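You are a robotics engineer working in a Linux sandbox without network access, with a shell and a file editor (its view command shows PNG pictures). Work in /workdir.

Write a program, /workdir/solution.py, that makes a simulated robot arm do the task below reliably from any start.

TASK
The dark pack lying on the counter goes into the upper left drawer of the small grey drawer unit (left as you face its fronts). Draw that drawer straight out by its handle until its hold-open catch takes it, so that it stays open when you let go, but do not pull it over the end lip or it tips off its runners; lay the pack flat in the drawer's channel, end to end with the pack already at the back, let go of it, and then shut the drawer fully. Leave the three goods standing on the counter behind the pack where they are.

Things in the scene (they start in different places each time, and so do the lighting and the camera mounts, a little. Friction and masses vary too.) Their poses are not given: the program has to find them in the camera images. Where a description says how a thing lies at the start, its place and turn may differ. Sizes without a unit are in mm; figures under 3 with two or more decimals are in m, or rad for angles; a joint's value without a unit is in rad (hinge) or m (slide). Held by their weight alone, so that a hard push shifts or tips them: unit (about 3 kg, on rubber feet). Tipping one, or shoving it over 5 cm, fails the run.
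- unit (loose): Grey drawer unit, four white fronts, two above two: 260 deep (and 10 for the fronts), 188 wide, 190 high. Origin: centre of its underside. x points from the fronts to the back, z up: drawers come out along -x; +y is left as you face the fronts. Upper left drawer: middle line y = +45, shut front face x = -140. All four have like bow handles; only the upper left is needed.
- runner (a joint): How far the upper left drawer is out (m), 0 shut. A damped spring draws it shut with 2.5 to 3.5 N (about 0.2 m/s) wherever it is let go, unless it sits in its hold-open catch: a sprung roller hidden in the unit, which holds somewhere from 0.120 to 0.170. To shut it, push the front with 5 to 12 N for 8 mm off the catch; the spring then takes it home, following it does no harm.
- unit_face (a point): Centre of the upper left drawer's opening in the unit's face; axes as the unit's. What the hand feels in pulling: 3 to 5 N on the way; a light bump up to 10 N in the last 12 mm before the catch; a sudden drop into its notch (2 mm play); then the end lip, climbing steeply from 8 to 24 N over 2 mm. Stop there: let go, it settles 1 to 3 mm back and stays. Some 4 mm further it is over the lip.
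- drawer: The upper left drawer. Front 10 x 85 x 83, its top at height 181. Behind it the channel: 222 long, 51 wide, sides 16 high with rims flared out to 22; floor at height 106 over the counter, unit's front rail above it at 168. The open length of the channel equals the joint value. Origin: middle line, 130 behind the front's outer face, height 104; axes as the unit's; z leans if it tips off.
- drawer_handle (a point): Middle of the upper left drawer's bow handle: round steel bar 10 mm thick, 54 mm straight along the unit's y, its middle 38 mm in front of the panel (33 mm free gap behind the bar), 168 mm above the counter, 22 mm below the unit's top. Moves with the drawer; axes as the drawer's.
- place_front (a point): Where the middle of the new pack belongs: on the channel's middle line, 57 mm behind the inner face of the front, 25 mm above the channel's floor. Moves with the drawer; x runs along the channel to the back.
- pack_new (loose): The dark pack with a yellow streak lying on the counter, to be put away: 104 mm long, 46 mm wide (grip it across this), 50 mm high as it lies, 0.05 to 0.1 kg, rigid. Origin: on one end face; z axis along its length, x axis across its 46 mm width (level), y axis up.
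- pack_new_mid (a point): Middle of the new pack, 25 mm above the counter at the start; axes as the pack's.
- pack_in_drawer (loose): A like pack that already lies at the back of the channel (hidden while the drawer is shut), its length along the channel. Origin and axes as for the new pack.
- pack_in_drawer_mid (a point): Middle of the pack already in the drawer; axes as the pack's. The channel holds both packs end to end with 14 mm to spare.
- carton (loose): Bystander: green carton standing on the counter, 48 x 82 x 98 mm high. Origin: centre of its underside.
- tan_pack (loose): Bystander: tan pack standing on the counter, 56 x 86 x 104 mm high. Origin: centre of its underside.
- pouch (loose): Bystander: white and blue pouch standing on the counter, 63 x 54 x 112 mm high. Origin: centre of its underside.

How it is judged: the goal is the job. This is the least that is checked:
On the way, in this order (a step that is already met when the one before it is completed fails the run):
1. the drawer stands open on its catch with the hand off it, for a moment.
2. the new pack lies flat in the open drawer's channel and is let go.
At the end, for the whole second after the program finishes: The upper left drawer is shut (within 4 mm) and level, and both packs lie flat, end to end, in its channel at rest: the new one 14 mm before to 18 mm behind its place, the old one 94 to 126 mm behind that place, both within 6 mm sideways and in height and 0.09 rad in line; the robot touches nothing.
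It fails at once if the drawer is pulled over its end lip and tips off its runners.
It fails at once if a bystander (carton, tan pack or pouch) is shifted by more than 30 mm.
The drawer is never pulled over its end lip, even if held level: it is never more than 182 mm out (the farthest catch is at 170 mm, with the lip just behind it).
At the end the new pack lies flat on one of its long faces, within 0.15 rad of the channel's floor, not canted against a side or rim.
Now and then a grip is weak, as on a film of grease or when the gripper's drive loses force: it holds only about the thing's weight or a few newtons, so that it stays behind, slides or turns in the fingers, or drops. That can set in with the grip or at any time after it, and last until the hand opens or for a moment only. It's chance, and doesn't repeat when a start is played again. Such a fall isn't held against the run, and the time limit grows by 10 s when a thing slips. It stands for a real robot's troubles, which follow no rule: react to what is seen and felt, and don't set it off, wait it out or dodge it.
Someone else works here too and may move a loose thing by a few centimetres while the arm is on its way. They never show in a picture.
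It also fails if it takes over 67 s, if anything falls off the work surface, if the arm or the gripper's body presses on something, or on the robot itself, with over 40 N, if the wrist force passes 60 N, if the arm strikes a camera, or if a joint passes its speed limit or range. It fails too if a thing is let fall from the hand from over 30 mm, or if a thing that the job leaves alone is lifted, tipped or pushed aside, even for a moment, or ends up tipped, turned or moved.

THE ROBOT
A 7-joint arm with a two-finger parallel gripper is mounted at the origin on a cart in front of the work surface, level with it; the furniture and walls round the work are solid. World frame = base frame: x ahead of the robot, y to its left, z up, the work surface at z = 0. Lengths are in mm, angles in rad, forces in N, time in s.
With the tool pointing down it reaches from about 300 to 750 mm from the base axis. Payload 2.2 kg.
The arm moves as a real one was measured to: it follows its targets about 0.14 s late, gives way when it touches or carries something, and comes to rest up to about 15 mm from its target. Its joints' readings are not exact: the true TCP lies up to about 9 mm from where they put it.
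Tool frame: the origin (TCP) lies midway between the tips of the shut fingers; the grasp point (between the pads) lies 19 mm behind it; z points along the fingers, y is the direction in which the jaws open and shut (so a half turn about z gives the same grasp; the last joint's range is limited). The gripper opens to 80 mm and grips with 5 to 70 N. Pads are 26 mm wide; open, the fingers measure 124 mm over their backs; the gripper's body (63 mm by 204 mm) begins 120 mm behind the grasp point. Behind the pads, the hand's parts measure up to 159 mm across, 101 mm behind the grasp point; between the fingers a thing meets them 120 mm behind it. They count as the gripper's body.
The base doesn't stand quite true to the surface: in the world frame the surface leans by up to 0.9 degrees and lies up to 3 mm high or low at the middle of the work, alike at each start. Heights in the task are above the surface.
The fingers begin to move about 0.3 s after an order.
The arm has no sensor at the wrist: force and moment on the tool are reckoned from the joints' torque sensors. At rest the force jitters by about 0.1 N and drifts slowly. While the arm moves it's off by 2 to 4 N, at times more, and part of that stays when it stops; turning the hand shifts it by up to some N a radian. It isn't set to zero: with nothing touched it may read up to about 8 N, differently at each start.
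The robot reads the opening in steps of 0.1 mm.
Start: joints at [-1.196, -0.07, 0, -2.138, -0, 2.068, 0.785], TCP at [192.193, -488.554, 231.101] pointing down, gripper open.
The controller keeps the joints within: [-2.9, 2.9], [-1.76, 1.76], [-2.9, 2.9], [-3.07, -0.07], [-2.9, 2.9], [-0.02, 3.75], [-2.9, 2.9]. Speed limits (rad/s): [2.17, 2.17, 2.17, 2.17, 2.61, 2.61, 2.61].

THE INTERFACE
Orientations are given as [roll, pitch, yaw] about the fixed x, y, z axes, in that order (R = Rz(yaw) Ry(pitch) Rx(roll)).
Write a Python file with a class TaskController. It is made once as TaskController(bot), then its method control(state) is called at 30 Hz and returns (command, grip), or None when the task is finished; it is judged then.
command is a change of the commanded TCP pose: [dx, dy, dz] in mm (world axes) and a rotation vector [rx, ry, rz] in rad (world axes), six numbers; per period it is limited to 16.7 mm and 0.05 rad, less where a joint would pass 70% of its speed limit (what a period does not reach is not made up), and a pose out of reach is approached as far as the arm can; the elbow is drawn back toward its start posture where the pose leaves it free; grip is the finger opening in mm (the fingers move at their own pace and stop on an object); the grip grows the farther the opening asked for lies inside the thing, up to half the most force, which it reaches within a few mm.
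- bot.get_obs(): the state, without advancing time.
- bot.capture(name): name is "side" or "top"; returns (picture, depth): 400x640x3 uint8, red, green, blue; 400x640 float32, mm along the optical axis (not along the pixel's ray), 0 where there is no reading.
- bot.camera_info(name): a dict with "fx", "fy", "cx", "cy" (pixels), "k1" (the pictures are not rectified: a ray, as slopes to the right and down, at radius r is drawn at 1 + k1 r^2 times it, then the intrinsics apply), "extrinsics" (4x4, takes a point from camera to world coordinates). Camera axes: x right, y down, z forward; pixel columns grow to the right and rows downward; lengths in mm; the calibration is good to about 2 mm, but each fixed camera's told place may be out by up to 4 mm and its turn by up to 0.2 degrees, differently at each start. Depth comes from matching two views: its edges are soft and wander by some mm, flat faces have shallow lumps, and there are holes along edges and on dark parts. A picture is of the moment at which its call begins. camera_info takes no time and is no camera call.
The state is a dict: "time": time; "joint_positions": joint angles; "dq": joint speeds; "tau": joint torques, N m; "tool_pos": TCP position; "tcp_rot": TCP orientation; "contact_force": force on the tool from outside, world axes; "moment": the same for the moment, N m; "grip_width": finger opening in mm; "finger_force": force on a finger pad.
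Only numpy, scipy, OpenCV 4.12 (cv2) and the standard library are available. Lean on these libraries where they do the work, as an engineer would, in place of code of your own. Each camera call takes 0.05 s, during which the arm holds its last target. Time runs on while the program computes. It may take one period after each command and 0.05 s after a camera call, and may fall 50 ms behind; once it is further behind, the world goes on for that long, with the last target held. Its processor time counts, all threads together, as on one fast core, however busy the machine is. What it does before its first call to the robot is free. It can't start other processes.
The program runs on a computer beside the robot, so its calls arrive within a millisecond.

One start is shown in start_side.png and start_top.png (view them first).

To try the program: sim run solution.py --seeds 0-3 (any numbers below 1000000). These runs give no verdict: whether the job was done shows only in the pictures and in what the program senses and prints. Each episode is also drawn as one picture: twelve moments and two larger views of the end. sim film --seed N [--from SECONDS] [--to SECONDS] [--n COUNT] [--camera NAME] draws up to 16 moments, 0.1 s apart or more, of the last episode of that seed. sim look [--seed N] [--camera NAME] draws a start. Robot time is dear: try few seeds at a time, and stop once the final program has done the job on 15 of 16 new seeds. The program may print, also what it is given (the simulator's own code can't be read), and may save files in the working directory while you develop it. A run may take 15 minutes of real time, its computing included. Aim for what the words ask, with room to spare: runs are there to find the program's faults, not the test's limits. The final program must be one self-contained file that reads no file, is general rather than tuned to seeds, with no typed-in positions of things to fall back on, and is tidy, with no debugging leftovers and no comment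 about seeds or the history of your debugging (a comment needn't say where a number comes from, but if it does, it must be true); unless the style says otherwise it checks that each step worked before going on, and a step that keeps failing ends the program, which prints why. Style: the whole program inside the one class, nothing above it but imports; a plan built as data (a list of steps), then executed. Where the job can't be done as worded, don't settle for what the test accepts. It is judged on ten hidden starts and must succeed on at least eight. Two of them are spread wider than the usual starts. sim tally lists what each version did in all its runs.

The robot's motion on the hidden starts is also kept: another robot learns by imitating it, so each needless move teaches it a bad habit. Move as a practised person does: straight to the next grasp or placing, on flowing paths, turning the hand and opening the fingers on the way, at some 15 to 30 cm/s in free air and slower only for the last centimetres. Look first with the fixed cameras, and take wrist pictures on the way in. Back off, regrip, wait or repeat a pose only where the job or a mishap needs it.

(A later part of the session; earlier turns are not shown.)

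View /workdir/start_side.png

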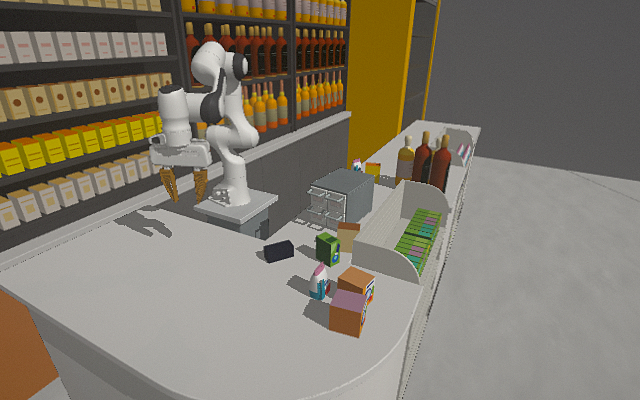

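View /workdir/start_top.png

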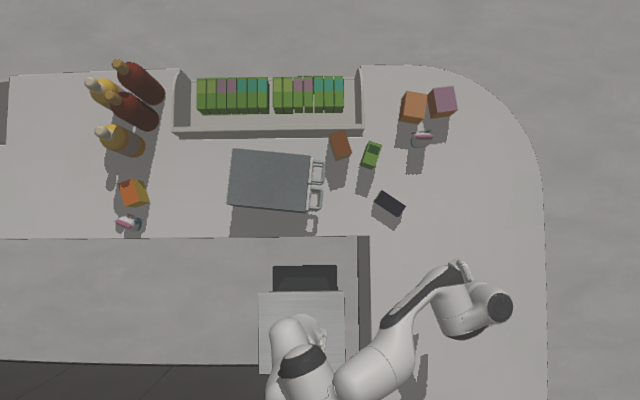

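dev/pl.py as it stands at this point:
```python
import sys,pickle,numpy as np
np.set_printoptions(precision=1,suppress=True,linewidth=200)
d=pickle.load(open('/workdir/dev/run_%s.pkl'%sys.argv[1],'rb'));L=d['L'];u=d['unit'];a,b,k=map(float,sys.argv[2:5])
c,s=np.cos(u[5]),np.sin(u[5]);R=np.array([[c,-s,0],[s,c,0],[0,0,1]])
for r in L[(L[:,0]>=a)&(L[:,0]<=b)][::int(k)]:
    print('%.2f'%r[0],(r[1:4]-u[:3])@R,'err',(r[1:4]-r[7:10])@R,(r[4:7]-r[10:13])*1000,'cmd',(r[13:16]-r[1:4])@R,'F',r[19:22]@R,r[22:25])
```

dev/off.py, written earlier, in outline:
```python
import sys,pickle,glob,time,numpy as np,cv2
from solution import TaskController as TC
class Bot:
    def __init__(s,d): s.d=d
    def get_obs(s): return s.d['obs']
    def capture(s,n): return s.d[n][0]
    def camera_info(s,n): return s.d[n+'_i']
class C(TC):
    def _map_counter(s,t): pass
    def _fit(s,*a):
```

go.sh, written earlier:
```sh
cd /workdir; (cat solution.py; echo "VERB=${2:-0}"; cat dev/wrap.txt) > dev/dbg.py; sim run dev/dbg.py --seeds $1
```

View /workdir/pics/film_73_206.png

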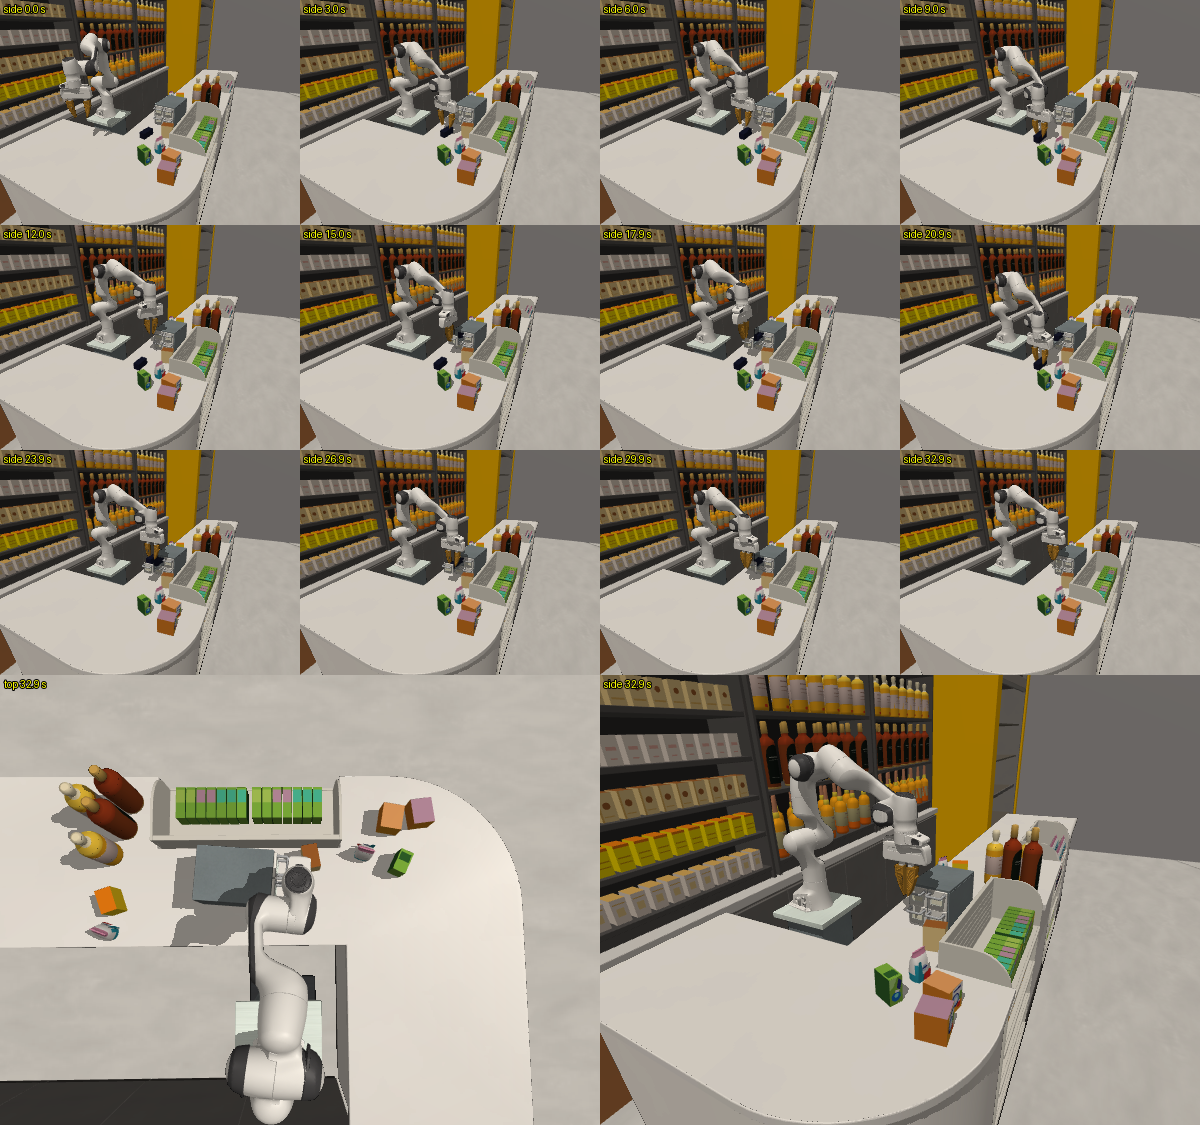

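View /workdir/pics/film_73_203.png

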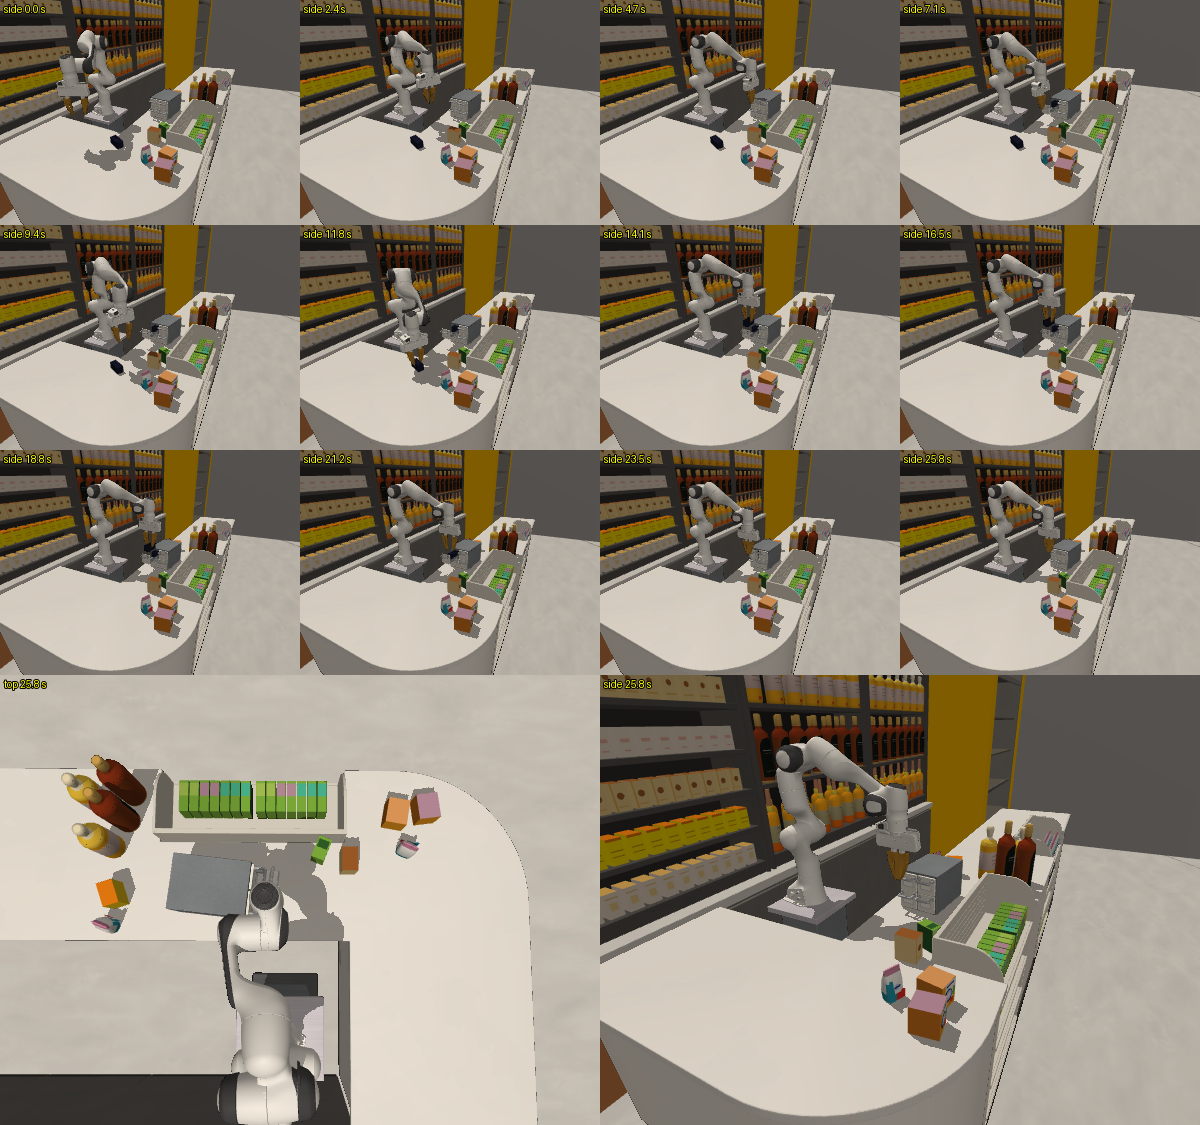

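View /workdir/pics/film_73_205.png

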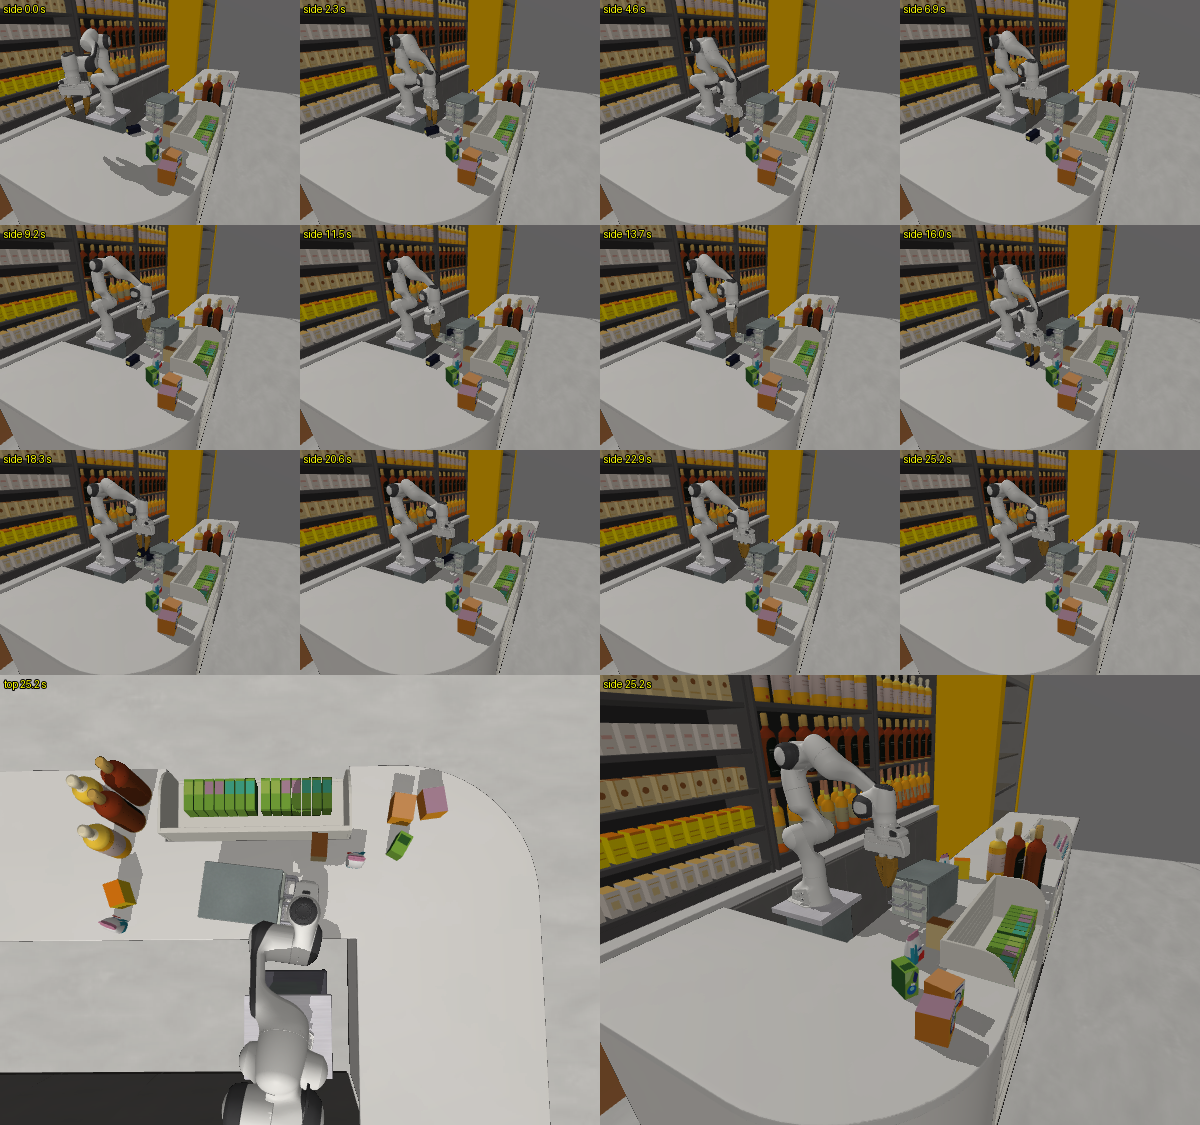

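```bash
cd /workdir && STOP=21 bash dev/go.sh 203 1; STOP=0.2 bash dev/go.sh 205-206 | grep plan
```

```text
seed 203: ran (22.32 s, 0.14 s of it while the program computed)
  peaks (forces smoothed over 0.04 s; joint_speed as a share of its limit): {'wrist_N': 13.24, 'joint_speed': 0.55}; upsets: ['pack_new was moved 23 mm at 9.6 s']
  printed:
    0.05 hand top 1.0 [ 3.82  5.84 -2.  ]
    0.05 hand side 0.93 [0.63 0.89 1.5 ]
    0.05 seen 2.7 had 0.0
    0.05 plan 5 385924 [535.5  236.66   1.45] [ 421.18 -394.49   25.      0.      0.      2.71]
    0.05 >> grip the handle
    3.41 hand top 1.0 [-3.59 -0.95 -1.62]
    3.49 hand side 0.49 [0.63 0.23 0.6 ]
    3.49 seen -2.1 had 0.0
    4.91 touch 1.7 [-0.3   1.35 -0.28] [ 4.52 -0.71  3.38 -3.51  5.24 -0.17 -0.36  0.16  3.59 -0.37]
    4.91 >> pull to the catch
    8.09 pack True 1.0 [-0.43 -0.1   0.    0.    0.   -0.01]
    8.09 >> pick up the pack
    9.78 hand top 1.0 [-0.27  0.56 -0.49]
    9.86 hand side 0.91 [-0.19  0.18  0.89]
    9.86 pack True 1.0 [-11.24  19.83   0.     0.     0.    -0.  ]
    9.97 hand top 1.0 [-0.04  0.15 -0.1 ]
    10.06 hand side 0.92 [-0.27  0.03  0.47]
    10.06 pack True 0.95 [-0.13  0.02  0.    0.    0.    0.  ]
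    10.41 pack True 0.93 [ 0.01  0.03  0.    0.    0.   -0.  ]
    11.76 >> lay the pack in
    13.93 hand top 1.0 [ 0.22 -1.08 -0.4 ]
    14.01 hand side 0.81 [-0.13  0.03  0.4 ]
    14.01 hold 0.76 [-0.59  3.95  0.  ] [-0.59  3.95  0.  ]
    15.43 short [ 1.67 -1.18 12.89] off [-0.97 -1.81 12.89]
    16.26 hand top 1.0 [ 0.09 -0.12 -0.07]
    16.34 hand side 0.83 [0.11 0.06 0.47]
    16.34 hold 0.72 [-0.59  3.95  0.  ] [-0.59  3.95  0.  ]
    17.62 short [ 0.85 -0.35 19.35] off [-0.24 -0.89 19.35]
    18.46 hand top 1.0 [-0.04  0.06 -0.04]
    18.54 hand side 0.83 [0.01 0.01 0.26]
    18.54 hold 0.72 [-0.59  3.95  0.  ] [-0.59  3.95  0.  ]
    20.26 short [-0.01 -0.26 -0.62] off [-0.26 -0.01 -0.62]
seed 203 drawn, picture: /workdir/pics/film_74_203.png
1 run
    0.05 plan 7 392625 [505.71 144.74   1.44] [ 410.7  -197.42   25.      0.      0.      0.99]
    0.05 plan 7 401557 [592.32 138.32   1.5 ] [ 519.64 -187.22   25.      0.      0.      1.35]
```

```bash
cd /workdir/dev && python3 pl.py 385924 14.6 15.6 1; python3 pl.py 385924 17.1 17.8 1;  python3 pl.py 385924 19.3 20.6 1;python3 pl.py 385924 4.5 7.6 4
```

```text
14.62 [-207.    42.5  212.3] err [-0.4 -2.5  2.3] [ 2.8  4.3 -2.9] cmd [-10.8  -2.6 -31.6] F [2.3 1.2 1.6] [44.4 35.  30. ]
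14.66 [-208.    42.2  208.1] err [-1.2 -2.8  2. ] [ 3.4  4.2 -3.6] cmd [ -9.6  -1.6 -32.1] F [1.9 1.1 1.7] [44.4 35.  30. ]
14.69 [-208.8   42.3  203. ] err [-1.8 -2.7  1.2] [ 3.   4.3 -4. ] cmd [ -8.6  -1.4 -30.6] F [ 3.2  1.4 -0.1] [44.4 35.  30. ]
14.72 [-209.5   42.8  197.3] err [-2.2 -2.2 -0.2] [ 1.8  4.3 -4.2] cmd [ -7.7  -2.1 -27.4] F [ 2.7 -0.1  0.1] [44.4 35.  30. ]
14.76 [-210.    43.5  191.3] err [-2.4 -1.5 -1.7] [-0.1  4.3 -4.1] cmd [ -7.   -3.4 -23.2] F [2.7 1.9 0.1] [44.4 35.  30. ]
14.79 [-210.3   44.4  185.3] err [-2.5 -0.6 -3.1] [-2.3  4.1 -3.9] cmd [ -6.7  -5.  -18.6] F [3.  0.4 0.3] [44.4 35.  30. ]
14.82 [-210.4   45.2  179.7] err [-2.3  0.2 -4.3] [-4.5  3.8 -3.5] cmd [ -6.6  -6.5 -14.1] F [3.6 2.4 0.7] [44.4 35.  30. ]
14.86 [-210.3   45.8  174.7] err [-2.   0.8 -5.1] [-6.3  3.5 -3. ] cmd [ -6.8  -7.8 -10.3] F [ 2.9  2.1 -0.2] [44.4 35.  30. ]
14.89 [-210.1   46.2  170.4] err [-1.6  1.2 -5.3] [-7.5  3.3 -2.6] cmd [-7.2 -8.5 -7.4] F [ 3.5  1.7 -0.2] [44.4 35.  30. ]
14.93 [-209.9   46.3  166.9] err [-1.2  1.3 -5. ] [-8.1  3.1 -2.1] cmd [-7.8 -8.5 -5.7] F [3.2 2.8 0. ] [44.4 35.  30. ]
14.96 [-209.6   46.1  164.2] err [-0.7  1.1 -4.3] [-8.   2.9 -1.8] cmd [-8.4 -8.1 -4.9] F [ 3.   3.4 -0.4] [44.4 35.  30. ]
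14.99 [-209.4   45.7  162.1] err [-0.3  0.7 -3.3] [-7.5  2.8 -1.6] cmd [-8.8 -7.3 -5.1] F [3.1 3.9 0.5] [44.4 35.  30. ]
15.03 [-209.3   45.4  160.4] err [-0.1  0.4 -2.1] [-6.6  2.7 -1.4] cmd [-9.2 -6.4 -6. ] F [2.9 2.  1.1] [44.4 35.  30. ]
15.06 [-209.2   45.   159. ] err [ 0.1  0.  -1. ] [-5.7  2.6 -1.3] cmd [-9.3 -5.6 -7.5] F [ 4.3  3.6 -0. ] [44.4 35.  30. ]
15.09 [-209.3   44.7  157.7] err [ 0.1 -0.3 -0.1] [-4.7  2.4 -1.3] cmd [-9.3 -5.  -9.3] F [2.8 2.5 1.7] [44.4 35.  30. ]
15.12 [-209.4   44.6  156.3] err [-0.  -0.4  0.7] [-3.7  2.2 -1.3] cmd [ -9.1  -4.7 -10.8] F [3.1 2.3 0.9] [44.4 35.  30. ]
15.16 [-209.6   44.6  154.9] err [-0.2 -0.4  1.2] [-2.8  2.  -1.4] cmd [ -8.7  -4.6 -11.8] F [2.9 1.2 1.6] [44.4 35.  30. ]
15.19 [-209.8   44.7  153.2] err [-0.4 -0.3  1.4] [-2.   1.8 -1.5] cmd [ -8.3  -4.7 -12.3] F [3.9 2.4 1.3] [44.4 35.  30. ]
15.22 [-210.    44.6  151.3] err [-0.5 -0.4  1.5] [-0.7  1.5 -1.2] cmd [ -8.   -4.5 -12.3] F [2.9 2.  1.4] [44.4 35.  30. ]
15.26 [-210.1   43.8  149.7] err [-0.6 -1.2  1.8] [ 2.6  1.3 -0.6] cmd [ -7.8  -2.6 -12.7] F [2.5 2.5 1.2] [44.4 35.  30. ]
15.29 [-210.2   43.2  148.3] err [-0.7 -1.8  2.1] [ 4.7  1.2 -0.2] cmd [ -7.6  -1.  -13.1] F [ 2.6  3.3 11.4] [44.4 35.1 30. ]
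15.32 [-210.6   43.1  147.8] err [-1.1 -1.9  3.4] [ 4.6  0.4 -0.4] cmd [ -7.   -0.6 -15.6] F [ 1.8  3.3 12.1] [44.4 35.1 30. ]
15.36 [-210.8   43.1  147.9] err [-1.3 -1.9  5.2] [ 4.7  0.5 -0.9] cmd [ -6.5  -0.2 -19. ] F [ 3.1  2.9 10.2] [44.4 35.1 30. ]
15.39 [-210.7   43.1  147.9] err [-1.2 -1.9  6.8] [ 4.7  0.8 -1.1] cmd [ -6.7   0.1 -22.2] F [ 3.1  2.5 11. ] [44.4 35.1 30. ]
15.43 [-210.5   43.2  147.8] err [0. 0. 0.] [0. 0. 0.] cmd [-8.  -2.5 -6.4] F [ 2.6  2.3 12.8] [44.4 35.1 30. ]
15.46 [-210.4   43.2  147.8] err [ 0.1 -0.   0. ] [ 0.3 -0.4  0.2] cmd [-8.2 -5.3  7.8] F [ 2.2  3.4 13.7] [44.4 35.1 30. ]
15.49 [-210.4   43.1  148. ] err [ 0.1 -0.1  0.1] [ 0.7 -0.7  0.2] cmd [-7.2 -6.4 13.4] F [ 1.8  3.4 11.2] [44.4 35.1 30. ]
15.53 [-210.3   42.8  148.5] err [ 0.2 -0.4  0.5] [ 1.4 -0.3  0.1] cmd [-6.7 -5.6 17. ] F [3.  2.7 5.2] [44.4 35.  30. ]
15.56 [-210.2   42.2  149.3] err [ 0.3 -1.   0.7] [2.9 0.3 0.1] cmd [-6.7 -3.6 21.3] F [ 2.4  1.6 -0.2] [44.4 35.  30. ]
15.59 [-210.1   41.6  150.1] err [ 0.4 -1.6  0.4] [ 4.   0.8 -0.1] cmd [-6.8 -1.8 27.4] F [ 2.9  1.4 -0.5] [44.4 35.  30. ]
17.12 [-208.    47.7  184.2] err [-0.2  0.2 -4.2] [-5.2  3.4 -2.4] cmd [ -9.5  -5.2 -16.8] F [ 3.1  1.7 -0.5] [44.4 35.  30. ]
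17.16 [-208.2   48.2  179.4] err [-0.2  0.7 -4.7] [-6.5  2.8 -1.5] cmd [ -9.4  -6.2 -13.9] F [3.8 0.3 0.3] [44.4 35.  30. ]
17.19 [-208.4   48.6  175. ] err [-0.2  1.1 -4.8] [-7.4  2.5 -0.8] cmd [ -9.3  -6.9 -11.6] F [3.8 1.6 0. ] [44.4 35.  30. ]
17.23 [-208.6   48.8  171.2] err [-0.1  1.3 -4.6] [-7.8  2.4 -0.4] cmd [-9.3 -7.2 -9.8] F [1.3 2.  0.2] [44.4 35.  30. ]
17.26 [-208.8   48.7  167.9] err [-0.   1.2 -4.1] [-7.8  2.5 -0.1] cmd [-9.3 -7.1 -8.5] F [ 2.4 -0.1  0.6] [44.4 35.  30. ]
17.29 [-208.9   48.6  165.1] err [-0.   1.1 -3.4] [-7.5  2.6  0.1] cmd [-9.2 -6.8 -7.8] F [ 2.9  0.5 -0. ] [44.4 35.  30. ]
17.32 [-209.1   48.4  162.8] err [-0.1  0.9 -2.6] [-7.   2.7  0.2] cmd [-9.  -6.3 -7.5] F [ 2.4  1.  -1. ] [44.4 35.  30. ]
17.36 [-209.3   48.2  160.7] err [-0.1  0.7 -1.8] [-6.6  2.8  0.2] cmd [-8.8 -5.9 -7.6] F [ 3.6  2.  -0.7] [44.4 35.  30. ]
17.39 [-209.5   48.1  158.9] err [-0.2  0.6 -1.1] [-6.1  2.8  0.3] cmd [-8.5 -5.6 -8.1] F [3.  2.  0.1] [44.4 35.  30. ]
17.43 [-209.7   48.   157.2] err [-0.3  0.5 -0.6] [-5.7  2.8  0.4] cmd [-8.2 -5.5 -9. ] F [ 4.2  2.9 -0.1] [44.4 35.  30. ]
17.46 [-209.8   47.9  155.5] err [-0.4  0.4 -0.1] [-5.2  2.8  0.6] cmd [-8.  -5.4 -9.7] F [ 3.8  1.9 -0.7] [44.4 35.  30. ]
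17.49 [-209.9   47.8  154.3] err [-0.5  0.3  0.7] [-4.5  2.7  0.7] cmd [ -7.7  -5.2 -11.3] F [ 3.8  4.9 10.8] [44.4 35.1 30. ]
17.52 [-210.2   47.7  154.2] err [-0.7  0.2  2.5] [-4.2  2.1  0.6] cmd [ -7.3  -5.  -15.4] F [3.7 5.  8.7] [44.4 35.  30. ]
17.56 [-210.1   47.3  154.3] err [-0.6 -0.2  4.5] [-3.   2.4  0.1] cmd [ -7.4  -4.2 -19.9] F [4.6 5.9 9.5] [44.4 35.1 30. ]
17.59 [-209.9   47.   154.4] err [-0.4 -0.5  6.4] [-1.8  2.7 -0.3] cmd [ -7.8  -3.4 -24.3] F [ 3.3  6.2 11.8] [44.4 35.1 30. ]
17.62 [-209.8   46.6  154.3] err [0. 0. 0.] [0. 0. 0.] cmd [-8.3 -3.6 -8.2] F [ 3.3  5.4 12.6] [44.4 35.1 30. ]
17.66 [-209.8   46.3  154. ] err [-0.1 -0.3 -0.3] [ 1.9 -0.5 -0.2] cmd [-8.  -4.7  8. ] F [ 2.3  5.6 13.5] [44.4 35.1 30. ]
17.69 [-210.    46.1  154. ] err [-0.2 -0.5 -0.3] [ 2.5 -0.9 -0.3] cmd [-6.9 -5.7 14.6] F [3.1 2.9 3.5] [44.4 35.  30. ]
17.73 [-210.1   45.6  154.2] err [-0.3 -1.  -0.3] [ 3.9 -0.4 -0.7] cmd [-6.2 -4.3 19.1] F [ 2.8 -0.6  0.3] [44.4 35.  30. ]
17.76 [-210.1   45.2  154.7] err [-0.3 -1.4 -0.4] [ 4.6 -0.1 -0.9] cmd [-5.7 -2.6 24.2] F [ 2.2  1.3 -0.3] [44.4 35.  30. ]
17.79 [-210.1   44.9  155.4] err [-0.3 -1.7 -0.8] [ 4.3  0.2 -1.2] cmd [-5.3 -1.4 30.5] F [ 0.1  2.1 -1.1] [44.4 35.  30. ]
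19.32 [-209.    41.4  185.1] err [-1.2 -0.4 -3.4] [-4.   0.7 -2.3] cmd [ -9.6  -4.8 -17.8] F [1.9 2.3 0.2] [44.4 35.  30. ]
19.36 [-209.3   42.   180.3] err [-1.3  0.2 -3.8] [-5.1  0.5 -2.3] cmd [ -9.3  -5.9 -15.1] F [2.8 0.2 1.4] [44.4 35.  30. ]
19.39 [-209.6   42.4  175.9] err [-1.3  0.7 -3.9] [-5.9  0.2 -2.1] cmd [ -9.1  -6.7 -12.8] F [ 4.   0.8 -1.3] [44.4 35.  30. ]
19.43 [-209.7   42.7  172. ] err [-1.2  0.9 -3.8] [-6.3  0.1 -1.9] cmd [ -9.   -7.1 -10.8] F [2.4 0.9 0.5] [44.4 35.  30. ]
19.46 [-209.8   42.7  168.6] err [-1.1  1.  -3.4] [-6.3  0.  -1.7] cmd [-9.  -7.2 -9.3] F [ 2.6  2.5 -0.1] [44.4 35.  30. ]
19.49 [-209.9   42.7  165.6] err [-1.   0.9 -2.9] [-6.1  0.  -1.6] cmd [-9.  -7.  -8.3] F [ 1.9 -0.1 -0.1] [44.4 35.  30. ]
19.52 [-210.    42.5  163.1] err [-0.9  0.8 -2.2] [-5.9  0.1 -1.4] cmd [-8.9 -6.6 -7.7] F [1.5 0.7 1. ] [44.4 35.  30. ]
19.56 [-210.    42.4  160.9] err [-0.8  0.6 -1.6] [-5.6  0.2 -1.3] cmd [-8.8 -6.3 -7.5] F [ 3.1  1.4 -0.6] [44.4 35.  30. ]
19.59 [-210.    42.2  159. ] err [-0.8  0.5 -1. ] [-5.3  0.3 -1.3] cmd [-8.7 -6.  -7.9] F [3.6 1.7 0.7] [44.4 35.  30. ]
19.62 [-210.1   42.1  157.3] err [-0.7  0.3 -0.5] [-5.   0.4 -1.3] cmd [-8.6 -5.7 -8.6] F [3.  1.9 1. ] [44.4 35.  30. ]
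19.66 [-210.1   42.   155.6] err [-0.7  0.2 -0. ] [-4.6  0.6 -1.3] cmd [-8.5 -5.5 -9.4] F [2.4 2.4 1.2] [44.4 35.  30. ]
19.69 [-210.1   41.9  154. ] err [-0.7  0.2  0.4] [-4.1  0.8 -1.3] cmd [ -8.4  -5.4 -10.1] F [2.1 4.1 1.4] [44.4 35.  30. ]
19.73 [-210.1   41.9  152.3] err [-0.6  0.1  0.6] [-3.4  1.  -1.2] cmd [ -8.3  -5.2 -10.6] F [2.3 2.3 1.1] [44.4 35.  30. ]
19.76 [-210.1   41.8  150.6] err [-0.6  0.1  0.8] [-2.9  1.1 -1.1] cmd [ -8.3  -5.1 -10.7] F [3.7 2.  2.5] [44.4 35.  30. ]
19.79 [-210.    41.9  148.8] err [-0.6  0.1  0.8] [-2.4  1.2 -0.9] cmd [ -8.2  -5.2 -10.5] F [4.  0.6 1.3] [44.4 35.  30. ]
19.82 [-210.    41.8  147. ] err [-0.5  0.   0.8] [-1.5  1.2 -0.6] cmd [ -8.2  -4.9 -10.1] F [2.3 2.  1. ] [44.4 35.  30. ]
19.86 [-210.    41.8  145.1] err [-0.5  0.1  0.7] [-1.4  1.2 -0.3] cmd [-8.2 -4.9 -9.2] F [3.8 1.9 0.4] [44.4 35.  30. ]
19.89 [-210.    41.9  143.2] err [-0.5  0.1  0.5] [-1.3  1.2  0.1] cmd [-8.2 -4.9 -8. ] F [3.2 1.3 0.8] [44.4 35.  30. ]
19.93 [-209.9   41.9  141.4] err [-0.4  0.1  0.4] [-1.3  1.1  0.4] cmd [-8.2 -4.8 -6.7] F [3.3 1.  0.5] [44.4 35.  30. ]
19.96 [-209.9   41.9  139.8] err [-0.4  0.1  0.2] [-1.6  1.1  0.6] cmd [-8.2 -4.8 -5.3] F [2.1 0.7 1.1] [44.4 35.  30. ]
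19.99 [-209.9   41.9  138.3] err [-0.4  0.1  0. ] [-2.   1.   0.8] cmd [-8.2 -4.7 -3.9] F [ 2.5  2.2 -0. ] [44.4 35.  30. ]
20.02 [-209.9   41.9  137.1] err [-0.3  0.1 -0.1] [-2.5  1.   0.9] cmd [-8.3 -4.6 -2.6] F [1.5 2.7 0.5] [44.4 35.  30. ]
20.06 [-209.8   41.9  136. ] err [-0.3  0.1 -0.1] [-3.   0.9  0.9] cmd [-8.3 -4.5 -1.4] F [2.6 1.8 1.2] [44.4 35.  30. ]
20.09 [-209.8   41.8  135.2] err [-0.3  0.1 -0.1] [-3.4  0.8  0.8] cmd [-8.3 -4.4 -0.5] F [2.4 0.8 1.4] [44.4 35.  30. ]
20.12 [-209.8   41.8  134.7] err [-0.3  0.1  0. ] [-3.7  0.7  0.6] cmd [-8.3 -4.3  0. ] F [1.6 1.3 0.7] [44.4 35.  30. ]
20.16 [-209.8   41.8  134.3] err [-0.3  0.   0.2] [-3.9  0.6  0.5] cmd [-8.3 -4.3  0.2] F [1.3 2.  2.2] [44.4 35.  30. ]
20.19 [-209.8   41.8  134.3] err [-0.3  0.   0.5] [-3.8  0.6  0.3] cmd [-8.2 -4.2 -0.2] F [2.  2.5 2.8] [44.4 35.  30. ]
20.23 [-209.8   41.7  134.3] err [-0.3 -0.   0.7] [-3.7  0.6  0.1] cmd [-8.3 -4.1 -0.6] F [1.7 2.3 2.5] [44.4 35.  30. ]
20.26 [-209.8   41.7  134.3] err [0. 0. 0.] [0. 0. 0.] cmd [-8.7 -4.2  1.7] F [2.  2.3 2.7] [44.4 35.  58. ]
20.29 [-209.8   41.7  134.3] err [ 0. -0.  0.] [ 0.1  0.  -0.1] cmd [-8.8 -4.1  1.6] F [2.1 2.3 2.4] [44.4 35.  58. ]
20.32 [-209.8   41.7  134.3] err [ 0. -0.  0.] [ 0.1  0.1 -0.1] cmd [-8.7 -4.1  1.6] F [2.6 2.3 2.4] [44.4 35.  58. ]
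20.36 [-209.8   41.7  134.3] err [-0. -0.  0.] [ 0.1  0.1 -0.2] cmd [-8.7 -4.1  1.6] F [2.9 2.1 2.1] [44.4 35.  58. ]
20.39 [-209.8   41.7  134.3] err [-0. -0.  0.] [ 0.1  0.2 -0.3] cmd [-8.7 -4.   1.6] F [2.9 2.2 2.3] [44.4 35.  58. ]
20.43 [-209.8   41.7  134.3] err [-0. -0.  0.] [ 0.1  0.2 -0.3] cmd [-8.6 -4.1  1.6] F [2.9 2.3 2.2] [44.4 35.  58. ]
20.46 [-209.8   41.7  134.3] err [-0. -0.  0.] [ 0.1  0.3 -0.3] cmd [-8.7 -4.   1.6] F [2.8 2.3 2.1] [44.4 35.  58. ]
20.49 [-209.8   41.7  134.3] err [-0. -0.  0.] [ 0.1  0.3 -0.3] cmd [-8.7 -4.1  1.6] F [2.8 2.3 2.2] [44.4 35.  58. ]
20.52 [-209.8   41.7  134.3] err [-0. -0.  0.] [ 0.   0.4 -0.4] cmd [-8.7 -4.   1.6] F [2.8 2.4 2.1] [44.4 35.  58. ]
20.56 [-209.8   41.7  134.3] err [-0. -0.  0.] [ 0.1  0.4 -0.4] cmd [-8.7 -4.   1.6] F [2.8 2.4 2.1] [44.4 35.  58. ]
20.59 [-209.8   41.7  134.3] err [-0. -0.  0.] [ 0.   0.4 -0.4] cmd [-8.7 -4.   1.6] F [2.6 2.3 2. ] [45.8  9.2 58. ]
4.51 [-177.5   44.7  151.9] err [ 0.5 -0.3 -1.2] [1.4 6.7 0.9] cmd [-8.9 -4.2  3.4] F [ 0.  -2.3 -0.3] [26.  0.  7.]
4.64 [-177.5   44.4  152.2] err [ 0.5 -0.6 -0.1] [1.  5.3 0.7] cmd [-9.2 -3.3  1.9] F [ 0.4 -1.9 -0.2] [19.8  0.   7. ]
4.78 [-179.8   44.2  152. ] err [-1.8 -0.8 -0. ] [-2.9  4.8  0.8] cmd [-5.1 -2.7  1.9] F [-1.4 -1.1  3.1] [8.8 2.4 7. ]
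4.91 [-178.4   44.7  151.7] err [0. 0. 0.] [0. 0. 0.] cmd [-12.5  -6.2   6.7] F [-1.7 -1.6  2.9] [ 7.4 14.3  7. ]
5.04 [-178.7   44.5  151.9] err [ 2.1 -0.1  0.2] [ 1.4 -0.1 -0.8] cmd [-20.3  -6.5   8.9] F [ 3.2 -1.7 -0.2] [ 7.4 14.9  7. ]
5.17 [-180.    44.3  152. ] err [ 8.5 -0.3  0.3] [ 3.2  0.2 -3. ] cmd [-32.9  -5.4   8.9] F [ 5.5  1.3 -0.4] [ 7.4 15.   7. ]
5.31 [-186.8   43.9  151.6] err [15.3 -0.8 -0.2] [ 5.2  1.8 -1.4] cmd [-46.4  -3.2   9.9] F [7.9 2.8 4.2] [ 7.4 15.   7. ]
5.44 [-200.8   44.2  151.8] err [20.3 -0.5  0.1] [ 7.1  2.4 -0.1] cmd [-55.8  -3.4   9.3] F [8.5 0.6 0.6] [ 7.4 15.   7. ]
5.58 [-220.8   44.2  151.9] err [21.5 -0.5  0.1] [9.4 3.2 0.5] cmd [-56.2  -3.5   9.1] F [6.6 0.5 0.3] [ 7.4 15.   7. ]
5.71 [-240.9   44.   151.9] err [20.9 -0.6  0.1] [9.3 3.6 0.3] cmd [-50.3  -3.6   9. ] F [7.5 0.8 1.4] [ 7.4 15.   7. ]
5.84 [-257.6   44.   151.9] err [18.8 -0.6  0.2] [ 8.7  3.5 -0.9] cmd [-41.8  -4.    8.8] F [7.2 0.6 0.4] [ 7.4 15.   7. ]
5.97 [-268.9   43.9  151.9] err [17.  -0.7  0.2] [ 8.3  3.5 -1.5] cmd [-36.5  -4.    8.8] F [8.  1.2 0.7] [ 7.4 15.   7. ]
6.11 [-275.6   43.9  151.9] err [17.2 -0.8  0.2] [ 7.8  3.4 -1. ] cmd [-35.8  -3.9   8.7] F [5.9 0.5 1.4] [ 7.4 15.   7. ]
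6.24 [-280.8   43.9  151.9] err [18.2 -0.8  0.2] [ 7.8  3.4 -0.8] cmd [-36.5  -3.7   8.7] F [6.7 1.5 1.5] [ 7.4 15.   7. ]
6.38 [-286.3   43.9  151.9] err [18.8 -0.8  0.2] [ 8.   3.3 -0.6] cmd [-37.1  -3.4   8.7] F [ 6.7 -0.4  1.8] [ 7.4 15.   7. ]
6.51 [-292.2   43.8  151.9] err [19.  -0.8  0.2] [ 8.1  3.3 -0.7] cmd [-37.2  -3.2   8.2] F [5.9 1.1 1.4] [ 7.4 15.   7. ]
6.64 [-298.2   43.9  152. ] err [19.  -0.8  0.2] [ 8.2  3.2 -0.7] cmd [-37.2  -3.4   7.1] F [7.  0.6 1.9] [ 7.4 15.   7. ]
6.78 [-304.2   44.   152. ] err [18.9 -0.7  0.2] [ 8.2  3.  -0.8] cmd [-37.1  -3.7   6. ] F [7.5 0.1 0.5] [ 7.4 15.   7. ]
6.91 [-309.3   44.2  151.9] err [19.8 -0.4  0.1] [ 9.   3.2 -0.6] cmd [-38.   -4.1   5.5] F [ 9.2 -0.3 -0.8] [ 7.4 15.   7. ]
7.04 [-312.7   44.2  151.8] err [22.4 -0.4  0.1] [9.5 2.5 0.1] cmd [-40.6  -3.7   5.1] F [8.4 0.9 1.2] [ 7.4 14.9  7. ]
7.17 [-320.    44.3  151.7] err [21.2 -0.4 -0. ] [7.2 1.4 0.1] cmd [-39.3  -3.8   5.1] F [10.8 -4.3 -5.7] [ 7.4 15.   7. ]
7.31 [-320.9   44.2  150.4] err [-2.   0.  -0.5] [0.  0.5 1.1] cmd [-9.2 -6.3  6. ] F [ 8.5 -3.6 -3. ] [ 7.4 15.  25.4]
7.44 [-318.4   43.1  151.4] err [ 0.5 -1.1  0.5] [-1.  -1.8  6.9] cmd [-11.8  -3.9   3.8] F [1.1 2.1 5.4] [ 7.4 14.9 25.4]
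7.58 [-318.3   43.3  151.6] err [ 0.5 -0.9  0.7] [-1.  -1.4  7.1] cmd [-11.8  -4.3   3.4] F [0.9 1.1 2.9] [ 8.6  2.7 25.4]
```

```bash
cd /workdir/dev && cat > lat2.py <<'E'
import glob,pickle,numpy as np
np.set_printoptions(precision=1,suppress=True,linewidth=200)
for f in sorted(glob.glob('run_*.pkl')):
    d=pickle.load(open(f,'rb'));L=d['L'];u=d['unit'];t=[t for t,n in d['ev'] if n.startswith('lay')]
    if not t: continue
    c,s=np.cos(u[5]),np.sin(u[5]);R=np.array([[c,-s,0],[s,c,0],[0,0,1]])
    L=L[L[:,0]>t[0]];P=(L[:,1:4]-u[:3])@R
    ins=(abs(P[:,1]-45)<8)&(P[:,0]>-260)&(P[:,0]<-150)&(L[:,22]>40)&(L[:,22]<47)
    k=np.flatnonzero(ins[1:]&(P[:-1,2]>162)&(P[1:,2]<=162))
    for i in k:
        j=i
        while j<len(P)-1 and (P[j+1,2]<P[j,2]-.15): j+=1
        z=P[i:j+1,2][::-1];y=P[i:j+1,1][::-1]-45
        print(f,'end z %.1f'%z[0],np.interp([160,156,152,148,144,140,136],z,y,left=np.nan),'F %.1f'%(L[i:j+2,21].max()-L[i,21]))
E
python3 lat2.py
```

```text
run_381332.pkl end z 155.7 [1.  0.2 nan nan nan nan nan] F 7.8
run_381332.pkl end z 151.3 [3.  3.  0.6 nan nan nan nan] F 13.2
run_381332.pkl end z 151.5 [-2.8 -3.  -5.4  nan  nan  nan  nan] F 12.4
run_381332.pkl end z 155.3 [5.1 4.9 nan nan nan nan nan] F 7.8
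run_382318.pkl end z 150.4 [1.5 1.6 0.8 nan nan nan nan] F 11.7
run_384849.pkl end z 135.5 [0.8 0.9 1.  1.1 1.1 1.  0.6] F 2.0
run_385924.pkl end z 147.8 [ 0.3 -0.4 -0.4 -1.8  nan  nan  nan] F 11.6
run_385924.pkl end z 154.3 [3.2 2.9 nan nan nan nan nan] F 11.8
run_385924.pkl end z 134.3 [-2.7 -3.  -3.1 -3.2 -3.1 -3.1 -3.1] F 1.8
run_387422.pkl end z 134.1 [1.7 1.6 1.5 1.5 2.1 2.5 2.4] F 6.7
run_390847.pkl end z 134.7 [0.9 0.8 0.4 0.3 0.4 0.3 0.3] F 5.5
run_391129.pkl end z 133.4 [1.5 1.2 1.1 0.8 0.9 0.9 0.8] F 11.1
run_392818.pkl end z 133.7 [2.  1.8 1.5 1.  1.4 1.8 1.7] F 9.3
run_396799.pkl end z 132.2 [2.1 1.8 1.4 1.5 1.9 2.2 2.2] F 3.8
run_400074.pkl end z 133.6 [1.5 1.6 1.6 1.1 0.8 1.1 1.5] F 6.8
run_403622.pkl end z 133.1 [1.8 1.5 1.2 1.1 1.6 2.  2.2] F 11.8
run_408457.pkl end z 133.3 [1.2 1.2 1.1 1.1 1.3 1.5 1.3] F 3.7
run_409594.pkl end z 135.0 [-0.2  0.2  0.5  0.8  0.9  0.6 -0. ] F 3.4
run_412605.pkl end z 134.1 [ 1.6  1.5  1.1 -0.   0.2  1.1  1.8] F 10.0
run_413050.pkl end z 132.5 [1.4 1.4 1.6 1.8 1.2 1.5 1.8] F 6.0
run_414680.pkl end z 132.3 [1.6 1.3 1.  1.1 1.4 1.4 1.3] F 2.6
run_415268.pkl end z 133.3 [ 0.2  0.  -0.3 -0.1  0.6  0.8  0.7] F 8.1
run_415506.pkl end z 135.0 [0.5 0.6 0.7 0.6 0.9 1.2 1.3] F 4.6
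run_415608.pkl end z 133.9 [1.5 1.3 1.  0.4 0.6 0.6 0.5] F 9.4
run_416684.pkl end z 134.1 [1.4 1.3 1.  1.1 1.5 1.6 1.5] F 6.7
run_417021.pkl end z 132.4 [ 1.1  1.4  1.5  0.6 -0.6  0.1  0.7] F 13.1
```

```bash
cd /workdir/dev && cat > uv3.py <<'E'
from off import *
from types import SimpleNamespace as NS
np.set_printoptions(linewidth=220,precision=1,suppress=True)
T=[]
for f in sorted(glob.glob('run_*.pkl')):
  d=pickle.load(open(f,'rb'));v=d['views']
  if len(v)<9: continue
  c=TC(Bot({**v[0],**v[1]}));c._survey();u=d['unit']
  V=[NS(name=n,camera=c.cameras[n],picture=w[n][0][0],depth=w[n][0][1],state=w['obs'],w=w) for w in v for n in('top',) if n in w][:7]
  o=[]
  for x in V:
    k,q=c._fit_unit(x,c._plateau(c._cloud(x)),[u]);o.append(c._into(u,c._apply(c._frame(k),np.array([-210,45,0.])))[1]-45)
  print(f,np.array(o))
  x=[x for x in V if x.w['opening']>100 and x.w['held'] is None]
  if len(x)>1 and f[4:10] in '385924 384849 387422 409594 412605 417021':
    x=x[1];xs,ys=np.meshgrid(np.arange(-330,-100,.33),np.arange(110,-20,-.33))
    px=c._project(x.camera,c._apply(c._frame(u),np.c_[xs.ravel(),ys.ravel(),np.full(xs.size,128.)])).reshape(*xs.shape,2).astype(np.float32)
    a=cv2.remap(x.picture,px,None,cv2.INTER_CUBIC)[...,::-1].copy()
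    for y in(45-31.5,45,45+31.5): a[int((110-y)/.33),::6]=(0,0,255)
    cv2.putText(a,f[4:10],(5,20),0,.7,(0,0,255),2);T.append(a)
T+=[T[0]*0]*(len(T)%2)
cv2.imwrite('d.png',np.vstack([np.hstack(T[i:i+2]) for i in range(0,len(T),2)]))
E
python3 uv3.py
```

View /workdir/dev/d.png

```text
run_381332.pkl [ 0.5  0.1 -0.1 -0.   0.1 -0.4 -0.2]
run_382318.pkl [-0.   0.2  0.3  0.4  0.2]
run_384849.pkl [ 0.4  0.2 -0.1 -0.1 -0.1]
run_385924.pkl [-0.3 -2.2  1.9  2.3  4.4 -2.   0.4]
run_387422.pkl [ 0.  -0.3 -0.1 -0.1 -0. ]
run_390847.pkl [-0.   1.3  0.   0.1  0.9  1.   0. ]
run_391129.pkl [ 0.  -1.6 -0.5 -0.1 -0.2 -0.1 -1.5]
run_392818.pkl [0.1 0.3 0.5 0.5 0.5]
run_396799.pkl [0.1 0.7 0.7 0.7 1. ]
run_399788.pkl [-0.2 -0.1 -0.1 -0.  -0.2 -0.2]
run_400074.pkl [ 0.9  0.8  0.  -0.   0.   0.3]
run_403622.pkl [0.2 0.  0.  0.5 0.8 1.1 1.1]
run_408457.pkl [ 0.6  0.9 -0.1 -0.  -0.2]
run_409594.pkl [-0.1  0.8  0.3  0.3  0.5]
run_412605.pkl [-0.1 -0.1 -0.7 -0.6 -0.7]
run_413050.pkl [0.1 0.2 0.3 0.3 0.6 0.4 0.2]
run_414680.pkl [0.  0.9 0.3 0.4 0.8]
run_415268.pkl [-0.   1.9  0.3  0.2  1.1]
run_415506.pkl [0.1 0.8 0.5 0.3 1.1]
run_415608.pkl [-0.1 -0.4  0.3  0.4  0.2]
run_416684.pkl [ 0.1  0.1 -0.   0.  -0. ]
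run_417021.pkl [-0.5 -0.5 -2.3 -2.4 -2.6]
run_417050.pkl [ 0.1 -0.1 -0.1 -0.  -0.1  0.1]
```

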